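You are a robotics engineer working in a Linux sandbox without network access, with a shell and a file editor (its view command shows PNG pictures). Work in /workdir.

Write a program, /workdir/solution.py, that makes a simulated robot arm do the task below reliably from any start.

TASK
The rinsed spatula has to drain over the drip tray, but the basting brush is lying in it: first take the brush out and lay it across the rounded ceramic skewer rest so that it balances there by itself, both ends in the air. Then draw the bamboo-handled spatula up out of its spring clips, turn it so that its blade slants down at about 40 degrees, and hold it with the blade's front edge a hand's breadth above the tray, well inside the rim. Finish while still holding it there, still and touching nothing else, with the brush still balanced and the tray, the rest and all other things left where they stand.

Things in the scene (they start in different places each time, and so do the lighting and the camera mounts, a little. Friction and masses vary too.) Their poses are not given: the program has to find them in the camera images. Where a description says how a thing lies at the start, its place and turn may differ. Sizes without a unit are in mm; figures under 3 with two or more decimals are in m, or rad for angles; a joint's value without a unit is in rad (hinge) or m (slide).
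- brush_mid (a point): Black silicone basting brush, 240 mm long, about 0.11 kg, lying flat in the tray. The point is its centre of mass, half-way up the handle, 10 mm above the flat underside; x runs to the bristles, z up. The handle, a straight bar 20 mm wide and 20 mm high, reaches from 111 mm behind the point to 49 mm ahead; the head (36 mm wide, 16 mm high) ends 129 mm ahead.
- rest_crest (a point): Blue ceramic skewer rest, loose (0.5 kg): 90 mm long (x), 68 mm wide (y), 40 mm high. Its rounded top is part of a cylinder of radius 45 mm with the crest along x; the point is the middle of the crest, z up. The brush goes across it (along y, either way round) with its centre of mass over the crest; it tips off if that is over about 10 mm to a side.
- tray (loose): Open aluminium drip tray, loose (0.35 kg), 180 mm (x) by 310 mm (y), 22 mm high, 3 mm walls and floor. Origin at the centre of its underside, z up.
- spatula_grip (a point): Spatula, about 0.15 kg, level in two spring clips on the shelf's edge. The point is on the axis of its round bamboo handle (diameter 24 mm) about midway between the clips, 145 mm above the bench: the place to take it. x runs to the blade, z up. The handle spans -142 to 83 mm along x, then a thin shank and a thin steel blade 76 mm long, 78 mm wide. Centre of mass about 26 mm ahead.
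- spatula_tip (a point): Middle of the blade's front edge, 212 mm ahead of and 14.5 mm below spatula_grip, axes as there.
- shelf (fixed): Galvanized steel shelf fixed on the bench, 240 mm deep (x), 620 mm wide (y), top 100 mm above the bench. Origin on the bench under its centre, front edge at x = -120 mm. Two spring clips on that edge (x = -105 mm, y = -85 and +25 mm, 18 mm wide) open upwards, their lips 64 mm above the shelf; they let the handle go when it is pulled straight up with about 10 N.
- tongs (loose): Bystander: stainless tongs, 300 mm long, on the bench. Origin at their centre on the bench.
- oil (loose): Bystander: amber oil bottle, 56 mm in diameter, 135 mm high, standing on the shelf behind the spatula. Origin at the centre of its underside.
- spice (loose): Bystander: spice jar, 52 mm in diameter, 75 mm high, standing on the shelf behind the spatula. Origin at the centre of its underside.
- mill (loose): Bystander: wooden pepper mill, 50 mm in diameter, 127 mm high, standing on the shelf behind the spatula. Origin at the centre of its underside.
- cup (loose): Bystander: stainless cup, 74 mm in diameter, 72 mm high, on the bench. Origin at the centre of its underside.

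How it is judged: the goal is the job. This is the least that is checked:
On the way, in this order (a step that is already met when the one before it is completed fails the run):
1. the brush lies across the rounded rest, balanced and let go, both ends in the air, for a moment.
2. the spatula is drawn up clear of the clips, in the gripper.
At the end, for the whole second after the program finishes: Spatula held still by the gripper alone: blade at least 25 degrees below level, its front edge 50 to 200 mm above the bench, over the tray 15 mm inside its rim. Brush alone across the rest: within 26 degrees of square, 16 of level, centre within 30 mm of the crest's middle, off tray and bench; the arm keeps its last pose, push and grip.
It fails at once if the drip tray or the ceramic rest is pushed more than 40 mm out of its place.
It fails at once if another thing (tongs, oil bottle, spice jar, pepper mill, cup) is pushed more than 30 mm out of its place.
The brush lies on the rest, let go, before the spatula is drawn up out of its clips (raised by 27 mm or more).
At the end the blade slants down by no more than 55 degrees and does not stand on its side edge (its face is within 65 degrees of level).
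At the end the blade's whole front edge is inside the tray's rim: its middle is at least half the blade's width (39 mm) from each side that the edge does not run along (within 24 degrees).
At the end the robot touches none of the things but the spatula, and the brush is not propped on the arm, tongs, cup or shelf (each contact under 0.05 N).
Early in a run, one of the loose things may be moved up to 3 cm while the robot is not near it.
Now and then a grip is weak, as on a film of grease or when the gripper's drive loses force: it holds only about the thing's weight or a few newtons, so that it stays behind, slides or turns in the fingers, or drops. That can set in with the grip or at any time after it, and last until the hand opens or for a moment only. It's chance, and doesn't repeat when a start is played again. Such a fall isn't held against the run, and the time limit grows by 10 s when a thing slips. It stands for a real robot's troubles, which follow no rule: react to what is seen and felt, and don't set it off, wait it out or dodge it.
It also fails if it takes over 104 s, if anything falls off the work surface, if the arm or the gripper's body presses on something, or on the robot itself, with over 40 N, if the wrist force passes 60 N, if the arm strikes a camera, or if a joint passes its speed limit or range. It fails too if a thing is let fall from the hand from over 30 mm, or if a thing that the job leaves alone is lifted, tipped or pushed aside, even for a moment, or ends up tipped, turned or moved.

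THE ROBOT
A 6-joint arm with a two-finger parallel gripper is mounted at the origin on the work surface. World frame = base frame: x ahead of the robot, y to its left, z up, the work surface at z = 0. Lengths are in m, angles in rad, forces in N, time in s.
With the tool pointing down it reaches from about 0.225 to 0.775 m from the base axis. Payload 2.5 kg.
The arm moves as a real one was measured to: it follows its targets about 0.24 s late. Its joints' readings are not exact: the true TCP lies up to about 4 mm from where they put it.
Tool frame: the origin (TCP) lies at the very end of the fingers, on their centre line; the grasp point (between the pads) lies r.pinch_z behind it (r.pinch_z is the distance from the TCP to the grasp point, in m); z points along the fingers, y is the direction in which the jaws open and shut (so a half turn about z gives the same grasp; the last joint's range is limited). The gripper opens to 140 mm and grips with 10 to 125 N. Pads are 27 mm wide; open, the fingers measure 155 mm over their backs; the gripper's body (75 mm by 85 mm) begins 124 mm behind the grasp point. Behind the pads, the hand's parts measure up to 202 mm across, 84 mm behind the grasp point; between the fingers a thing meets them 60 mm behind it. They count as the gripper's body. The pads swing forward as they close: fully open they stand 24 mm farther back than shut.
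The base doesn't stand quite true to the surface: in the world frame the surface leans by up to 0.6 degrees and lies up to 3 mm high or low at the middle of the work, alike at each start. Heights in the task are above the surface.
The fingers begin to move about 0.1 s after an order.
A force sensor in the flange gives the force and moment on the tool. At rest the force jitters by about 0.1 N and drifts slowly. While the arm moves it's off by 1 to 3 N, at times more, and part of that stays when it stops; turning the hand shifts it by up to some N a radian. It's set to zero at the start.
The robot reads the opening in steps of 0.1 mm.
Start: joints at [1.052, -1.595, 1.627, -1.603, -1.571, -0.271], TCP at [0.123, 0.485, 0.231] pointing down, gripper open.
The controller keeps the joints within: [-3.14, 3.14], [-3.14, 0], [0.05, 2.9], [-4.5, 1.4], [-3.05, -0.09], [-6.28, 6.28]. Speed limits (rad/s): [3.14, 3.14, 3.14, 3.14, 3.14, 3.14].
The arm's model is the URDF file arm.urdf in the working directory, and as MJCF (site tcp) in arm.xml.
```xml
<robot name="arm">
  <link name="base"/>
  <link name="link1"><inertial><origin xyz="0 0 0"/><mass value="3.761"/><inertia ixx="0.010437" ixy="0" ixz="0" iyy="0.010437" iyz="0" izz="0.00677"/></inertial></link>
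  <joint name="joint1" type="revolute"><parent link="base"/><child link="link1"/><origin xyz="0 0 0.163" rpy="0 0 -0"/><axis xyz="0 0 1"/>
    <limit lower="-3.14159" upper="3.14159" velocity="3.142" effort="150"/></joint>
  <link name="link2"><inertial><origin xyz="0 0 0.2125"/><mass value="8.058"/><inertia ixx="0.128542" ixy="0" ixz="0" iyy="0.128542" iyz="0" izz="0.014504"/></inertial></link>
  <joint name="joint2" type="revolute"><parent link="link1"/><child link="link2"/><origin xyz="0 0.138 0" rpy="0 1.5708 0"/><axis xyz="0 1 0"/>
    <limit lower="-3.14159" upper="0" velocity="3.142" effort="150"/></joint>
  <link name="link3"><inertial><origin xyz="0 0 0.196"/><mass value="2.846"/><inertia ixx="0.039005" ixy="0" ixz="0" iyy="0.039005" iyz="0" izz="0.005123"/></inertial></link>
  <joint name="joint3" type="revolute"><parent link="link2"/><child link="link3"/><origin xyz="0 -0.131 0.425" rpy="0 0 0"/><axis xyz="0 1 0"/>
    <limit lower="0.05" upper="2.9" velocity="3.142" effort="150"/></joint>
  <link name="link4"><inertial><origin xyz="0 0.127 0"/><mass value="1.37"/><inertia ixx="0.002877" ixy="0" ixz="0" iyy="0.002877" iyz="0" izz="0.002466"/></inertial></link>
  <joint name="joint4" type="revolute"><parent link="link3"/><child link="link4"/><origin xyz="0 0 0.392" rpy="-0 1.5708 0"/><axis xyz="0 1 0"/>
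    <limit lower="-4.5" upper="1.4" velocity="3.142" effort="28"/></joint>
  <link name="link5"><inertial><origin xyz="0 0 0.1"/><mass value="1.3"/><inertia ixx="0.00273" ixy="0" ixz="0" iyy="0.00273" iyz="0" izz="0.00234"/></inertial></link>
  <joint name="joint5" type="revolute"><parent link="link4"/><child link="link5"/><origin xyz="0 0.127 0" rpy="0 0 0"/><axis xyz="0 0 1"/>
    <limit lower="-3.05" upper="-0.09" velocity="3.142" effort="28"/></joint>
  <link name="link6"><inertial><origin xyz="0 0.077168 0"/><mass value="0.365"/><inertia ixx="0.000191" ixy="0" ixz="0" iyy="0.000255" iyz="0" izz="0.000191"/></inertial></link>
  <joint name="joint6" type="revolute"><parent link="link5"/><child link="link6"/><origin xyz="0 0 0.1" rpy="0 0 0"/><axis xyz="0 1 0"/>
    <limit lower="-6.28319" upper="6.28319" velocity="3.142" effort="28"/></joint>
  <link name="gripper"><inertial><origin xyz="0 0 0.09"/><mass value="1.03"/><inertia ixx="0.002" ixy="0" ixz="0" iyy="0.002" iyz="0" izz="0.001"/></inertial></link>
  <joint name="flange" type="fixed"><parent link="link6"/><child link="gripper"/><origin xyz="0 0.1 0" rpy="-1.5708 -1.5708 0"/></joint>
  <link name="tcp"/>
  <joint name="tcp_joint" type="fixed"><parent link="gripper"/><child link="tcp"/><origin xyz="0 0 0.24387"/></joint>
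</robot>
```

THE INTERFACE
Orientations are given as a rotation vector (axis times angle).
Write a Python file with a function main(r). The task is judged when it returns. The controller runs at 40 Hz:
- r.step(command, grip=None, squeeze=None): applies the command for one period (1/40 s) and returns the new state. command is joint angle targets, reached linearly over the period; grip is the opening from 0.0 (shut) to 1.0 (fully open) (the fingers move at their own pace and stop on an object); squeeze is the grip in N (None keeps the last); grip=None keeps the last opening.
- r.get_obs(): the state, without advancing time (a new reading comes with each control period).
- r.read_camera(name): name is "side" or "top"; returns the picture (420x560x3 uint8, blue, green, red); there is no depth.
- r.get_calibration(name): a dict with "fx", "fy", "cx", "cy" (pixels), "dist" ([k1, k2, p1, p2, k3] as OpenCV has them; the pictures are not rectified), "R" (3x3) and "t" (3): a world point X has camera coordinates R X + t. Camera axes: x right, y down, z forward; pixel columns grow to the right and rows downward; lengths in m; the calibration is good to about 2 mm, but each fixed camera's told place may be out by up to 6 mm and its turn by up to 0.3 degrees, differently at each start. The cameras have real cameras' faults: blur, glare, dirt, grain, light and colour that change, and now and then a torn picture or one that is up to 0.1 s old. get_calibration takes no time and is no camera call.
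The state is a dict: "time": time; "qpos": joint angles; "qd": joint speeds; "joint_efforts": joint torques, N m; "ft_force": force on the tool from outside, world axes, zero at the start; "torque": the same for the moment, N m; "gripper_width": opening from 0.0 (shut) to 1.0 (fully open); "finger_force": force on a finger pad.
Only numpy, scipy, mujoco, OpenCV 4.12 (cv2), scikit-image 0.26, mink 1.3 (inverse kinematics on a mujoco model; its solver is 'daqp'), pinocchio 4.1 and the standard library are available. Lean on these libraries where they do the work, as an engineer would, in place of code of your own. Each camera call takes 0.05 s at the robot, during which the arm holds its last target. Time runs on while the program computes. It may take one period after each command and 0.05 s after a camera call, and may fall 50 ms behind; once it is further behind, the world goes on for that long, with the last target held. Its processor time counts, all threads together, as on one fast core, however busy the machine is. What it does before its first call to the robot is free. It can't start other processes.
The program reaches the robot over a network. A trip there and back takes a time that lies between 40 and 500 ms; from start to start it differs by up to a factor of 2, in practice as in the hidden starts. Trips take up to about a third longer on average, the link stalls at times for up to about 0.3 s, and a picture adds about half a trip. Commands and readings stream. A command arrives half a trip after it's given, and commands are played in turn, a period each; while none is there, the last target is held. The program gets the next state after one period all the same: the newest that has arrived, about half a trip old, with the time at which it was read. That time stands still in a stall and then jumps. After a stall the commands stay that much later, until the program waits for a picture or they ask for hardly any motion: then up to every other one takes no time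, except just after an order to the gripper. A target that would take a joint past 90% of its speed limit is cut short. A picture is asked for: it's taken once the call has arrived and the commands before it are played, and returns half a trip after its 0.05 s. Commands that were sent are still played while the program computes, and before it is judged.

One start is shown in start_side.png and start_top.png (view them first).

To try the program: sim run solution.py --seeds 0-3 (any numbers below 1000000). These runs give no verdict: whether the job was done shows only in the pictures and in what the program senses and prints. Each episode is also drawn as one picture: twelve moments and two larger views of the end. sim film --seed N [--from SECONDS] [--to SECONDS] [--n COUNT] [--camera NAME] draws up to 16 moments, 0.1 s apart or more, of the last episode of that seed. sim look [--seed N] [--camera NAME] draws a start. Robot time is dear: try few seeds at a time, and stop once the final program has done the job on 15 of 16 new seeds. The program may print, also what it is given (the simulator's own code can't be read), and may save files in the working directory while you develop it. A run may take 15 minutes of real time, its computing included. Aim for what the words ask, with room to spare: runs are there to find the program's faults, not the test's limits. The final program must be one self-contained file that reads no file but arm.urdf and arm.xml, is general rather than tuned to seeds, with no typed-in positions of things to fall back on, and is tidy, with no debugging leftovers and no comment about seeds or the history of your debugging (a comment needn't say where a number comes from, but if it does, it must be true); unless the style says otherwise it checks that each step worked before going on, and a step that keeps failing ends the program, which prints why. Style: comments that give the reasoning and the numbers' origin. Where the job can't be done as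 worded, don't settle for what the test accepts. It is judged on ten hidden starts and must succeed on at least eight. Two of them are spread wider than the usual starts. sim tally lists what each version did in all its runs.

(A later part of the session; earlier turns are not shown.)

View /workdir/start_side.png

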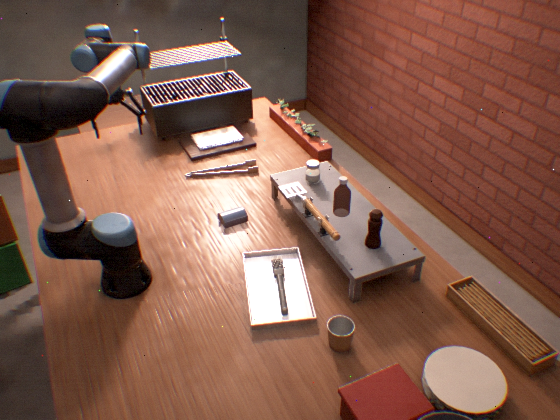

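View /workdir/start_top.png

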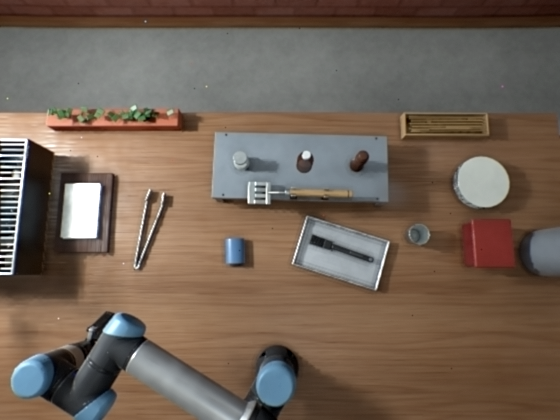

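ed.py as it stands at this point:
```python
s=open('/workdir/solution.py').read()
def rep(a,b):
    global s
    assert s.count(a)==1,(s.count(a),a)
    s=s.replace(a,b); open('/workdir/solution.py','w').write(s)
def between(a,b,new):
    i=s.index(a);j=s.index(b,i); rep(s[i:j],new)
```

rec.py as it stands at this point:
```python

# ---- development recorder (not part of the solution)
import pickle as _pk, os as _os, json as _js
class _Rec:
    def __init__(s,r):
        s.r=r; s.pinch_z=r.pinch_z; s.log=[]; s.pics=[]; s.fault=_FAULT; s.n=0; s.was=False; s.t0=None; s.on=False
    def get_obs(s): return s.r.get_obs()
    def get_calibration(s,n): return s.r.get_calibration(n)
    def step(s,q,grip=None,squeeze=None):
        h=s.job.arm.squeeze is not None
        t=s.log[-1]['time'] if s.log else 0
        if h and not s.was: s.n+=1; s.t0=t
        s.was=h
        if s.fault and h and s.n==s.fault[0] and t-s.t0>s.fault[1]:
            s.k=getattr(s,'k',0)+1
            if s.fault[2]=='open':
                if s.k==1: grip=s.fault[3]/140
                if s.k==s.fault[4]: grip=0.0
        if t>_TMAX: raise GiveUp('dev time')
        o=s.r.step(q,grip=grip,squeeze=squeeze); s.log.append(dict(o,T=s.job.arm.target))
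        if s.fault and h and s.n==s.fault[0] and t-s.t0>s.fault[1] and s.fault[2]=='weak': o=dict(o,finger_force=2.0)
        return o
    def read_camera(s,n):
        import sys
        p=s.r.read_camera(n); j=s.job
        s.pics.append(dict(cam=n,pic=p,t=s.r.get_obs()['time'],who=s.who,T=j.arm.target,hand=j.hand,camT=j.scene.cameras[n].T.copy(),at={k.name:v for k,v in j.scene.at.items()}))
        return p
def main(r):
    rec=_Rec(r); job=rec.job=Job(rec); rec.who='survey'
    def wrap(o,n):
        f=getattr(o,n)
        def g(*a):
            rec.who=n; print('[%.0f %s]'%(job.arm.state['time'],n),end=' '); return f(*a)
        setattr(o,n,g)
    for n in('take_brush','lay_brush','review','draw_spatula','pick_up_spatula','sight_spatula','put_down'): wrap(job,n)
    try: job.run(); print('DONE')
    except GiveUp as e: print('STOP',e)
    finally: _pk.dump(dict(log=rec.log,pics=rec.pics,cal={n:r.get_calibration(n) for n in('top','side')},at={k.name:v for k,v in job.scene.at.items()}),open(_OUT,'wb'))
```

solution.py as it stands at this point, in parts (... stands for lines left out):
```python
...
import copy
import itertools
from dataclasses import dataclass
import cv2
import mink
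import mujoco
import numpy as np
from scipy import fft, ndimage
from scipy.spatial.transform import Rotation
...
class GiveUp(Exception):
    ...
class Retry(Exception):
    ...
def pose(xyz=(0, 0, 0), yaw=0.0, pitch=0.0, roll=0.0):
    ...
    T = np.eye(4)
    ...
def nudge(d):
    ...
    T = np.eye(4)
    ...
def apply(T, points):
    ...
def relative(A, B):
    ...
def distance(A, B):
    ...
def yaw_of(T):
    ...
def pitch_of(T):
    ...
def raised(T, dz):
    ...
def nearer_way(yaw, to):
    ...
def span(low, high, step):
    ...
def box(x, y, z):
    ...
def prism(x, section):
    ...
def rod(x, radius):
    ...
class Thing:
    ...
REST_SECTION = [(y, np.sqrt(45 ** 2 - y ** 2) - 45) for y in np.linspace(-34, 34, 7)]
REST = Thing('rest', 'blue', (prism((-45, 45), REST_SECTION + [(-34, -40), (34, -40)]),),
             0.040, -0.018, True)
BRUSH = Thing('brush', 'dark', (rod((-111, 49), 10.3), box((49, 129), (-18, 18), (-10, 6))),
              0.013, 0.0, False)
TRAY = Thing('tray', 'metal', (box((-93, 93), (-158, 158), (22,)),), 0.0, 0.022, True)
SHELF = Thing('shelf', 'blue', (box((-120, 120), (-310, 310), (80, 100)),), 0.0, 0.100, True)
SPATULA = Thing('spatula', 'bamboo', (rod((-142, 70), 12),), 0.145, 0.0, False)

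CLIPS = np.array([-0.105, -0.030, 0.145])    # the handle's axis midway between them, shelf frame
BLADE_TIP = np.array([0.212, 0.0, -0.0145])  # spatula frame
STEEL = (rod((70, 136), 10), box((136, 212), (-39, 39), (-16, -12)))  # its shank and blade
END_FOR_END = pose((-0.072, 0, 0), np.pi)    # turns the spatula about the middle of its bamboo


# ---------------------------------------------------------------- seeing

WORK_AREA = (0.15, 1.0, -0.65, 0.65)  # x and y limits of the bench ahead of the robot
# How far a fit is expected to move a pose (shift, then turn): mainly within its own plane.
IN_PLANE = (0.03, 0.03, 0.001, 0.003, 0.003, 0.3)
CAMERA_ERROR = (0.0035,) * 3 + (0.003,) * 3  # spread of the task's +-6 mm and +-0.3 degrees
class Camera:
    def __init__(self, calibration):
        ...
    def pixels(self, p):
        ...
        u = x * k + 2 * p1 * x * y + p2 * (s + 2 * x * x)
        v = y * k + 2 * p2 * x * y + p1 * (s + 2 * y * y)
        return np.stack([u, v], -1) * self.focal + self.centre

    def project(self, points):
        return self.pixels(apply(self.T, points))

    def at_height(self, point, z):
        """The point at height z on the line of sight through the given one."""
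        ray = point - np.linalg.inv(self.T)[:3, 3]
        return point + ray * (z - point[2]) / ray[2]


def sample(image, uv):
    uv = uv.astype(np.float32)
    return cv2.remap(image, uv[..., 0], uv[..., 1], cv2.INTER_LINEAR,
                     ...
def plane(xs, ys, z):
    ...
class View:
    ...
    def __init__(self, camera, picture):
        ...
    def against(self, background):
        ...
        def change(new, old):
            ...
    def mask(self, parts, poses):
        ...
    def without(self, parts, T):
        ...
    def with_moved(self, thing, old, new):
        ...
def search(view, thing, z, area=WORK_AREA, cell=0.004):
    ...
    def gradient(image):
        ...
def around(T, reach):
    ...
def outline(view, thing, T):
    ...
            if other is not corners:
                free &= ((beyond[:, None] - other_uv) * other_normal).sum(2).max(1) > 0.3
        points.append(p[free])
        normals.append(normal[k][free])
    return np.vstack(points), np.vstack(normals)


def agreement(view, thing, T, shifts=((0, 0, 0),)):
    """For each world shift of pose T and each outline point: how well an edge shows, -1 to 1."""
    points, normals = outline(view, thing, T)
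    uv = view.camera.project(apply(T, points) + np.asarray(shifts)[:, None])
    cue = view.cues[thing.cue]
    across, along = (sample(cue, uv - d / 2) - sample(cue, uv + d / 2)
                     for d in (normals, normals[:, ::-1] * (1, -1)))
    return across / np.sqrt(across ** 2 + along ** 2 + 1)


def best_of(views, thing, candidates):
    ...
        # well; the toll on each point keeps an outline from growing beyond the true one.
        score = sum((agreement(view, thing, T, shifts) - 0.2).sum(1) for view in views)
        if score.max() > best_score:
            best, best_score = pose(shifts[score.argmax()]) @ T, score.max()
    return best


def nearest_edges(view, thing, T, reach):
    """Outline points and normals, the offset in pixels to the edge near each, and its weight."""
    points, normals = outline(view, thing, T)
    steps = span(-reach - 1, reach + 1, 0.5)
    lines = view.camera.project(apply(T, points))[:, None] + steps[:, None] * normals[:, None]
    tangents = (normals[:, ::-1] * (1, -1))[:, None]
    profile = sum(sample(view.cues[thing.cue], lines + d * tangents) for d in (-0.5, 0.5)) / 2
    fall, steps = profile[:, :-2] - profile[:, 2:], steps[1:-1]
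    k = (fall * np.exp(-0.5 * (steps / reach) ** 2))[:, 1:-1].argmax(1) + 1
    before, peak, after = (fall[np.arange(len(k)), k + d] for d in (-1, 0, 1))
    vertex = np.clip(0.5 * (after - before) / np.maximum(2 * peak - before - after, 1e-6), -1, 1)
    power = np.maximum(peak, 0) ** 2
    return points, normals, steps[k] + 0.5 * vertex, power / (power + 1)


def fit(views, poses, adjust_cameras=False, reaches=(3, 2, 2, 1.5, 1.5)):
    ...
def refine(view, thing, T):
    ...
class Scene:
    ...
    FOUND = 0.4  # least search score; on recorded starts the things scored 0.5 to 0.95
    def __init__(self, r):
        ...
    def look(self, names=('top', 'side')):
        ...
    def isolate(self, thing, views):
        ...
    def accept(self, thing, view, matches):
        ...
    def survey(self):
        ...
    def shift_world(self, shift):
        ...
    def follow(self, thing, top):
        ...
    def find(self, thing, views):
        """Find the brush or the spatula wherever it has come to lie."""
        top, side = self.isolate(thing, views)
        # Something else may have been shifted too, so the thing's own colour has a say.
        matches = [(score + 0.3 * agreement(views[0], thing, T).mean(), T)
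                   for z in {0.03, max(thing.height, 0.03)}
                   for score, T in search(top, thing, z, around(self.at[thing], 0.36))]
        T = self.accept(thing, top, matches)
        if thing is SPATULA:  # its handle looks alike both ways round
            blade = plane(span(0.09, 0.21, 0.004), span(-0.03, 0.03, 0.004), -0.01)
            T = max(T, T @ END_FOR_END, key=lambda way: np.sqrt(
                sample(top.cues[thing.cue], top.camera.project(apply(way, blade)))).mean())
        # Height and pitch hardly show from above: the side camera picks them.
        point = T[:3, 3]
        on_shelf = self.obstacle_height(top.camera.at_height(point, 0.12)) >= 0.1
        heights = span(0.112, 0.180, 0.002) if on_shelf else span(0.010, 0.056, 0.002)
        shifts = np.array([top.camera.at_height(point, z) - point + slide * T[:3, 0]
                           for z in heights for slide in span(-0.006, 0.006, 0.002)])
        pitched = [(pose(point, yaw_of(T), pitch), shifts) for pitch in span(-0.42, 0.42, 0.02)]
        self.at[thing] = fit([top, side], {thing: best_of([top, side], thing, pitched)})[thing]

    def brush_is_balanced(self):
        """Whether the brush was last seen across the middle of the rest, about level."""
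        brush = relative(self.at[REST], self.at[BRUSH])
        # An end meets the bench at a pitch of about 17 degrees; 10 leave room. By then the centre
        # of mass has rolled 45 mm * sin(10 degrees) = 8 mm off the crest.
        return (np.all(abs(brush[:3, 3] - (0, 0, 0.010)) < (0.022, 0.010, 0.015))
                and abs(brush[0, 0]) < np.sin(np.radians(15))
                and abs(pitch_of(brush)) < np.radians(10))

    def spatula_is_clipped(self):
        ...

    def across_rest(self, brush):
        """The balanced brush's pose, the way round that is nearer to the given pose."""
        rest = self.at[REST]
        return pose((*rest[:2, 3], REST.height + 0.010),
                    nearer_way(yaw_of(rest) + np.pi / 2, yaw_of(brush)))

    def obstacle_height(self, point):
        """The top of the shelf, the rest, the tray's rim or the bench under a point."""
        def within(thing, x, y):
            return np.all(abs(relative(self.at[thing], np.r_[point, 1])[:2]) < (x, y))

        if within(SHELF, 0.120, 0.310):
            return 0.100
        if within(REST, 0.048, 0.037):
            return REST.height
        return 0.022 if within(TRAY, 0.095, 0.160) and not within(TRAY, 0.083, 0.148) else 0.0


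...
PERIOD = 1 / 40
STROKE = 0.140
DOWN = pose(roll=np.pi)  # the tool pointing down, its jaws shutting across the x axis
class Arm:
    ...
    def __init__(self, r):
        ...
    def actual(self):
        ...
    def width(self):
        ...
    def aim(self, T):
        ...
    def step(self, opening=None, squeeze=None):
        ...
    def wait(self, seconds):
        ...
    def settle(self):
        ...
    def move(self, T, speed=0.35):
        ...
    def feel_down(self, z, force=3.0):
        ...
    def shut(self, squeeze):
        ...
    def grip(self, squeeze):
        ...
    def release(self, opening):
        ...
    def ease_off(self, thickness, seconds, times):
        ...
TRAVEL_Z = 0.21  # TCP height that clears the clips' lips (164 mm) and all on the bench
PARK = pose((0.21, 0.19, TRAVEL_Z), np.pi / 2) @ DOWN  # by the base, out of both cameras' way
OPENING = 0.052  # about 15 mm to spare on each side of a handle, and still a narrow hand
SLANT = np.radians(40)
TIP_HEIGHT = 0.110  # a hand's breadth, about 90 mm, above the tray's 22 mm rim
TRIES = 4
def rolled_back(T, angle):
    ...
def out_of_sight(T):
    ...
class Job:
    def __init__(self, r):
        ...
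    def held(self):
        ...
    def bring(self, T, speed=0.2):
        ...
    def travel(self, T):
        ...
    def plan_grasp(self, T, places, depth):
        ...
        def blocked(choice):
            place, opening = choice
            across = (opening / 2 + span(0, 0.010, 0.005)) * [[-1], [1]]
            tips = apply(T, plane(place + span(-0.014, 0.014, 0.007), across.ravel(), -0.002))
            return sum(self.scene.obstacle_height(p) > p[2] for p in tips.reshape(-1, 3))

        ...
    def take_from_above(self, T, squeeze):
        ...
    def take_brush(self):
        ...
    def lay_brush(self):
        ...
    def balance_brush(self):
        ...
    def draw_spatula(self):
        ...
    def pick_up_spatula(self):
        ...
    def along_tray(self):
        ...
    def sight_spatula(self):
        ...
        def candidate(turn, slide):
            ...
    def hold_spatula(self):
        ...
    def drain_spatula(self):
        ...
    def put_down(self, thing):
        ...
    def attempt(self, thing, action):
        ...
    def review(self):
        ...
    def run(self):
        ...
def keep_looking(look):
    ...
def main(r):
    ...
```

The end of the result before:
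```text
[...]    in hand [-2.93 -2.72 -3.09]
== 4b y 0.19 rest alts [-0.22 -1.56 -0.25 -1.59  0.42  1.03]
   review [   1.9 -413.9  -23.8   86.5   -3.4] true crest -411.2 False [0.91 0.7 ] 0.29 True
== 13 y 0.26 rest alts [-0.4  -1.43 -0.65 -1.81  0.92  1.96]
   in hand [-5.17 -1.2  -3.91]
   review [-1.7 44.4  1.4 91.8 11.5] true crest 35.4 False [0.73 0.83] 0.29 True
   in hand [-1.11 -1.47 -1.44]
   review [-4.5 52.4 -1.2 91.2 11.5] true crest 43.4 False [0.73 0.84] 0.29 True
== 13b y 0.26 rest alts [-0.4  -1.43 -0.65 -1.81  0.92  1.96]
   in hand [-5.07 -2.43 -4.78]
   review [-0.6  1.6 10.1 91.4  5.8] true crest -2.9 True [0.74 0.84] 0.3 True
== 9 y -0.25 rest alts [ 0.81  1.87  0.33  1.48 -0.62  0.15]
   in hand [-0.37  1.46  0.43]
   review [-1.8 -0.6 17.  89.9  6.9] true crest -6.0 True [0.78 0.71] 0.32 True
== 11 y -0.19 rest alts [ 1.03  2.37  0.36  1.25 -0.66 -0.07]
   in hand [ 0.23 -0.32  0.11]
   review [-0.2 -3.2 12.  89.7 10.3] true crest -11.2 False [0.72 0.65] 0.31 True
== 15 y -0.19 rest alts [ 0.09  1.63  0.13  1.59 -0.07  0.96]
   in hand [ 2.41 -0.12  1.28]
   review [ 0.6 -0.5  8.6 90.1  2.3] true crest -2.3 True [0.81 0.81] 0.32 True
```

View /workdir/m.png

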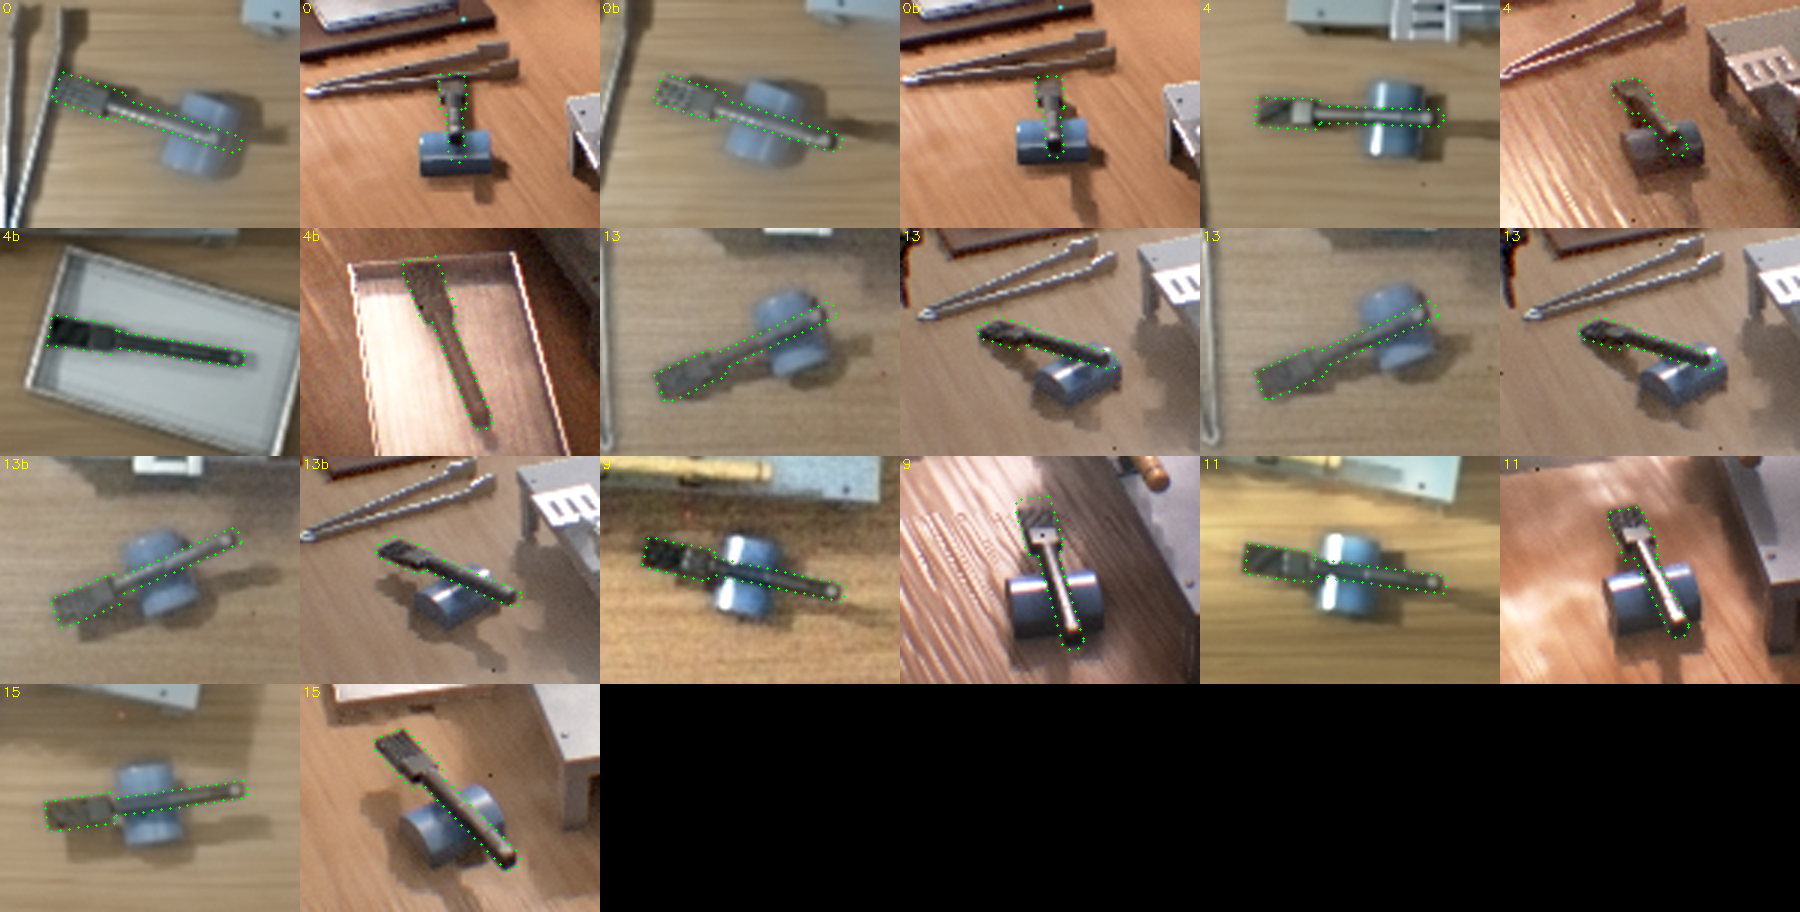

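```bash
cd /workdir; python3 - <<'E'
from ed import *
rep('''    def at_height(self, point, z):
        """The point at height z on the line of sight through the given one."""
        ray = point - np.linalg.inv(self.T)[:3, 3]
        return point + ray * (z - point[2]) / ray[2]''','''    def at_height(self, points, z):
        """The points at height z on the lines of sight through the given ones."""
        rays = points - np.linalg.inv(self.T)[:3, 3]
        return points + rays * ((z - points[..., 2]) / rays[..., 2])[..., None]''')
between("def agreement(","def nearest_edges",'''def edge_evidence(view, thing, T, shifts):
    """How well an edge shows (-1 to 1) at each outline point, for each world shift of pose T.

    Also returns the points' weights. The few points on the ends of a long thing are all that fix
    it lengthwise, so they count fivefold.
    """
    points, normals = outline(view, thing, T)
    uv = view.camera.project(apply(T, points) + shifts[:, None])
    cue = view.cues[thing.cue]
    across, along = (sample(cue, uv - d / 2) - sample(cue, uv + d / 2)
                     for d in (normals, normals[:, ::-1] * (1, -1)))
    axis = np.diff(view.camera.project(apply(T, [(0, 0, 0), (0.1, 0, 0)])), axis=0)[0]
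    endwise = 0 if thing.symmetric else 4 / (axis @ axis + 1e-9)
    return across / np.sqrt(across ** 2 + along ** 2 + 1), 1 + endwise * (normals @ axis) ** 2


def agreement(view, thing, T):
    """The mean edge evidence for a pose."""
    evidence, weights = edge_evidence(view, thing, T, np.zeros((1, 3)))
    return np.average(evidence[0], weights=weights)


def best_of(views, thing, candidates):
    """Of the (pose, world shifts) candidates, the shifted pose that explains the most edge."""
    best, best_score = None, -np.inf
    for T, shifts in candidates:
        # A sum, not a mean, or a foreshortened outline would match a piece of the true one as
        # well; the toll on each point keeps an outline from growing beyond the true one.
        score = sum((evidence - 0.2) @ weights for evidence, weights in
                    (edge_evidence(view, thing, T, shifts) for view in views))
        if score.max() > best_score:
            best, best_score = pose(shifts[score.argmax()]) @ T, score.max()
    return best


''')
between("        # Height and pitch hardly show","    def brush_is_balanced",'''        # The pitch hardly shows from above: the side camera picks it. The height follows from it,
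        # as the thing must lie on something.
        on_shelf = self.ground(top.camera.at_height(T[:3, 3], 0.12)) >= 0.1
        places = T[:3, 3] + np.outer(span(-0.03, 0.03, 0.0015), T[:3, 0])
        candidates = []
        for pitch in span(-0.42, 0.42, 0.015):
            turned = pose(yaw=yaw_of(T), pitch=pitch)
            underside = apply(turned, UNDERSIDE[thing])
            for _ in range(2):
                z = (self.ground(places[:, None] + underside, on_shelf) - underside[:, 2]).max(1)
                places = top.camera.at_height(places, z)
            candidates.append((turned, places))
        self.at[thing] = fit([top, side], {thing: best_of([top, side], thing, candidates)})[thing]

''')
between("    def obstacle_height","\n\n# -----",'''    def ground(self, points, shelf=True):
        """The height of the known surfaces under the points."""
        def local(thing):
            return np.moveaxis(apply(np.linalg.inv(self.at[thing]), points), -1, 0)[:2]

        x, y = abs(local(TRAY))
        outside = np.maximum(x - 0.090, y - 0.155)
        z = np.select([outside < -0.006, outside < 0.004], [0.003, 0.022])
        x, y = abs(local(REST))
        arch = REST.height - 0.045 + np.sqrt(np.maximum(0.045 ** 2 - y ** 2, 0))
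        z = np.where((x < 0.047) & (y < 0.036), arch, z)
        if shelf:
            x, y = local(SHELF)
            z = np.where((abs(x) < 0.120) & (abs(y) < 0.310), 0.100, z)
            in_clip = (abs(x - CLIPS[0]) < 0.012) & (abs(abs(y - CLIPS[1]) - 0.055) < 0.009)
            z = np.where(in_clip, CLIPS[2] - 0.012, z)
        return z
''')
rep("return sum(self.scene.obstacle_height(p) > p[2] for p in tips.reshape(-1, 3))","return np.sum(self.scene.ground(tips) > tips[..., 2])")
rep("END_FOR_END = ","""UNDERSIDE = {BRUSH: np.array([(x, 0, -0.010) for x in span(-0.111, 0.129, 0.005)]),
             SPATULA: np.array([(x, 0, -0.015 if x > 0.136 else -0.012)
                                for x in span(-0.142, 0.212, 0.006)])}
END_FOR_END = """)
import ed,re
ed.s=re.sub(r"(agreement\([^()]*\))\.mean\(\)",r"\1",ed.s);open('solution.py','w').write(ed.s)
for f in('an.py','t6.py','t3.py'):
    t=re.sub(r"(agreement\([^()]*\))\.mean\(\)",r"\1",open(f).read());open(f,'w').write(t)
t=open('rec.py').read().replace("    try: job.run()","""    if _FAULT and _FAULT[2]=='rev':
        ar=job.scene.across_rest; job.scene.across_rest=lambda b: ar(pose(yaw=-1.57))
    try: job.run()""");open('rec.py','w').write(t)
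E
python3 t6.py 0 0b 4 4b 13 13b 9 11 15 | grep -v 'in hand'
```

View /workdir/m.png

```text
== 0 y 0.30 rest alts [-0.47 -1.91 -0.19 -1.58  0.57  1.8 ]
   review [ 1.8 60.   0.  89.5 10.3] true crest 52.0 False [0.73 0.79] 0.31 True
== 0b y 0.30 rest alts [-0.47 -1.91 -0.19 -1.58  0.57  1.8 ]
   review [ 1.5  9.2  8.9 90.3 10.3] true crest 1.2 False [0.7  0.84] 0.34 True
== 4 y 0.19 rest alts [-0.22 -1.56 -0.25 -1.59  0.42  1.03]
   review [-0.7 40.5  1.5 91.5 13.8] true crest 29.8 False [0.74 0.66] 0.32 True
== 4b y 0.19 rest alts [-0.22 -1.56 -0.25 -1.59  0.42  1.03]
   review [   1.8 -413.8  -23.5   86.2   -1.7] true crest -412.5 False [0.85 0.65] 0.32 True
== 13 y 0.26 rest alts [-0.4  -1.43 -0.65 -1.81  0.92  1.96]
   review [-1.5 48.2  0.1 91.1 12.9] true crest 38.2 False [0.67 0.88] 0.34 True
   review [-4.8 53.8 -1.2 90.7 12.9] true crest 43.8 False [0.66 0.84] 0.35 True
== 13b y 0.26 rest alts [-0.4  -1.43 -0.65 -1.81  0.92  1.96]
   review [-0.5  5.6  9.5 90.9  6.9] true crest 0.2 True [0.73 0.85] 0.32 True
== 9 y -0.25 rest alts [ 0.81  1.87  0.33  1.48 -0.62  0.15]
   review [-1.1 -2.3 12.3 89.4 11.2] true crest -11.0 False [0.73 0.69] 0.35 True
== 11 y -0.19 rest alts [ 1.03  2.37  0.36  1.25 -0.66 -0.07]
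   review [-0.3  3.3 12.  89.1 13.8] true crest -7.4 False [0.7  0.74] 0.32 True
== 15 y -0.19 rest alts [ 0.09  1.63  0.13  1.59 -0.07  0.96]
   review [ 0.2 -1.1 10.1 90.1  2.6] true crest -3.1 True [0.78 0.83] 0.33 True
```

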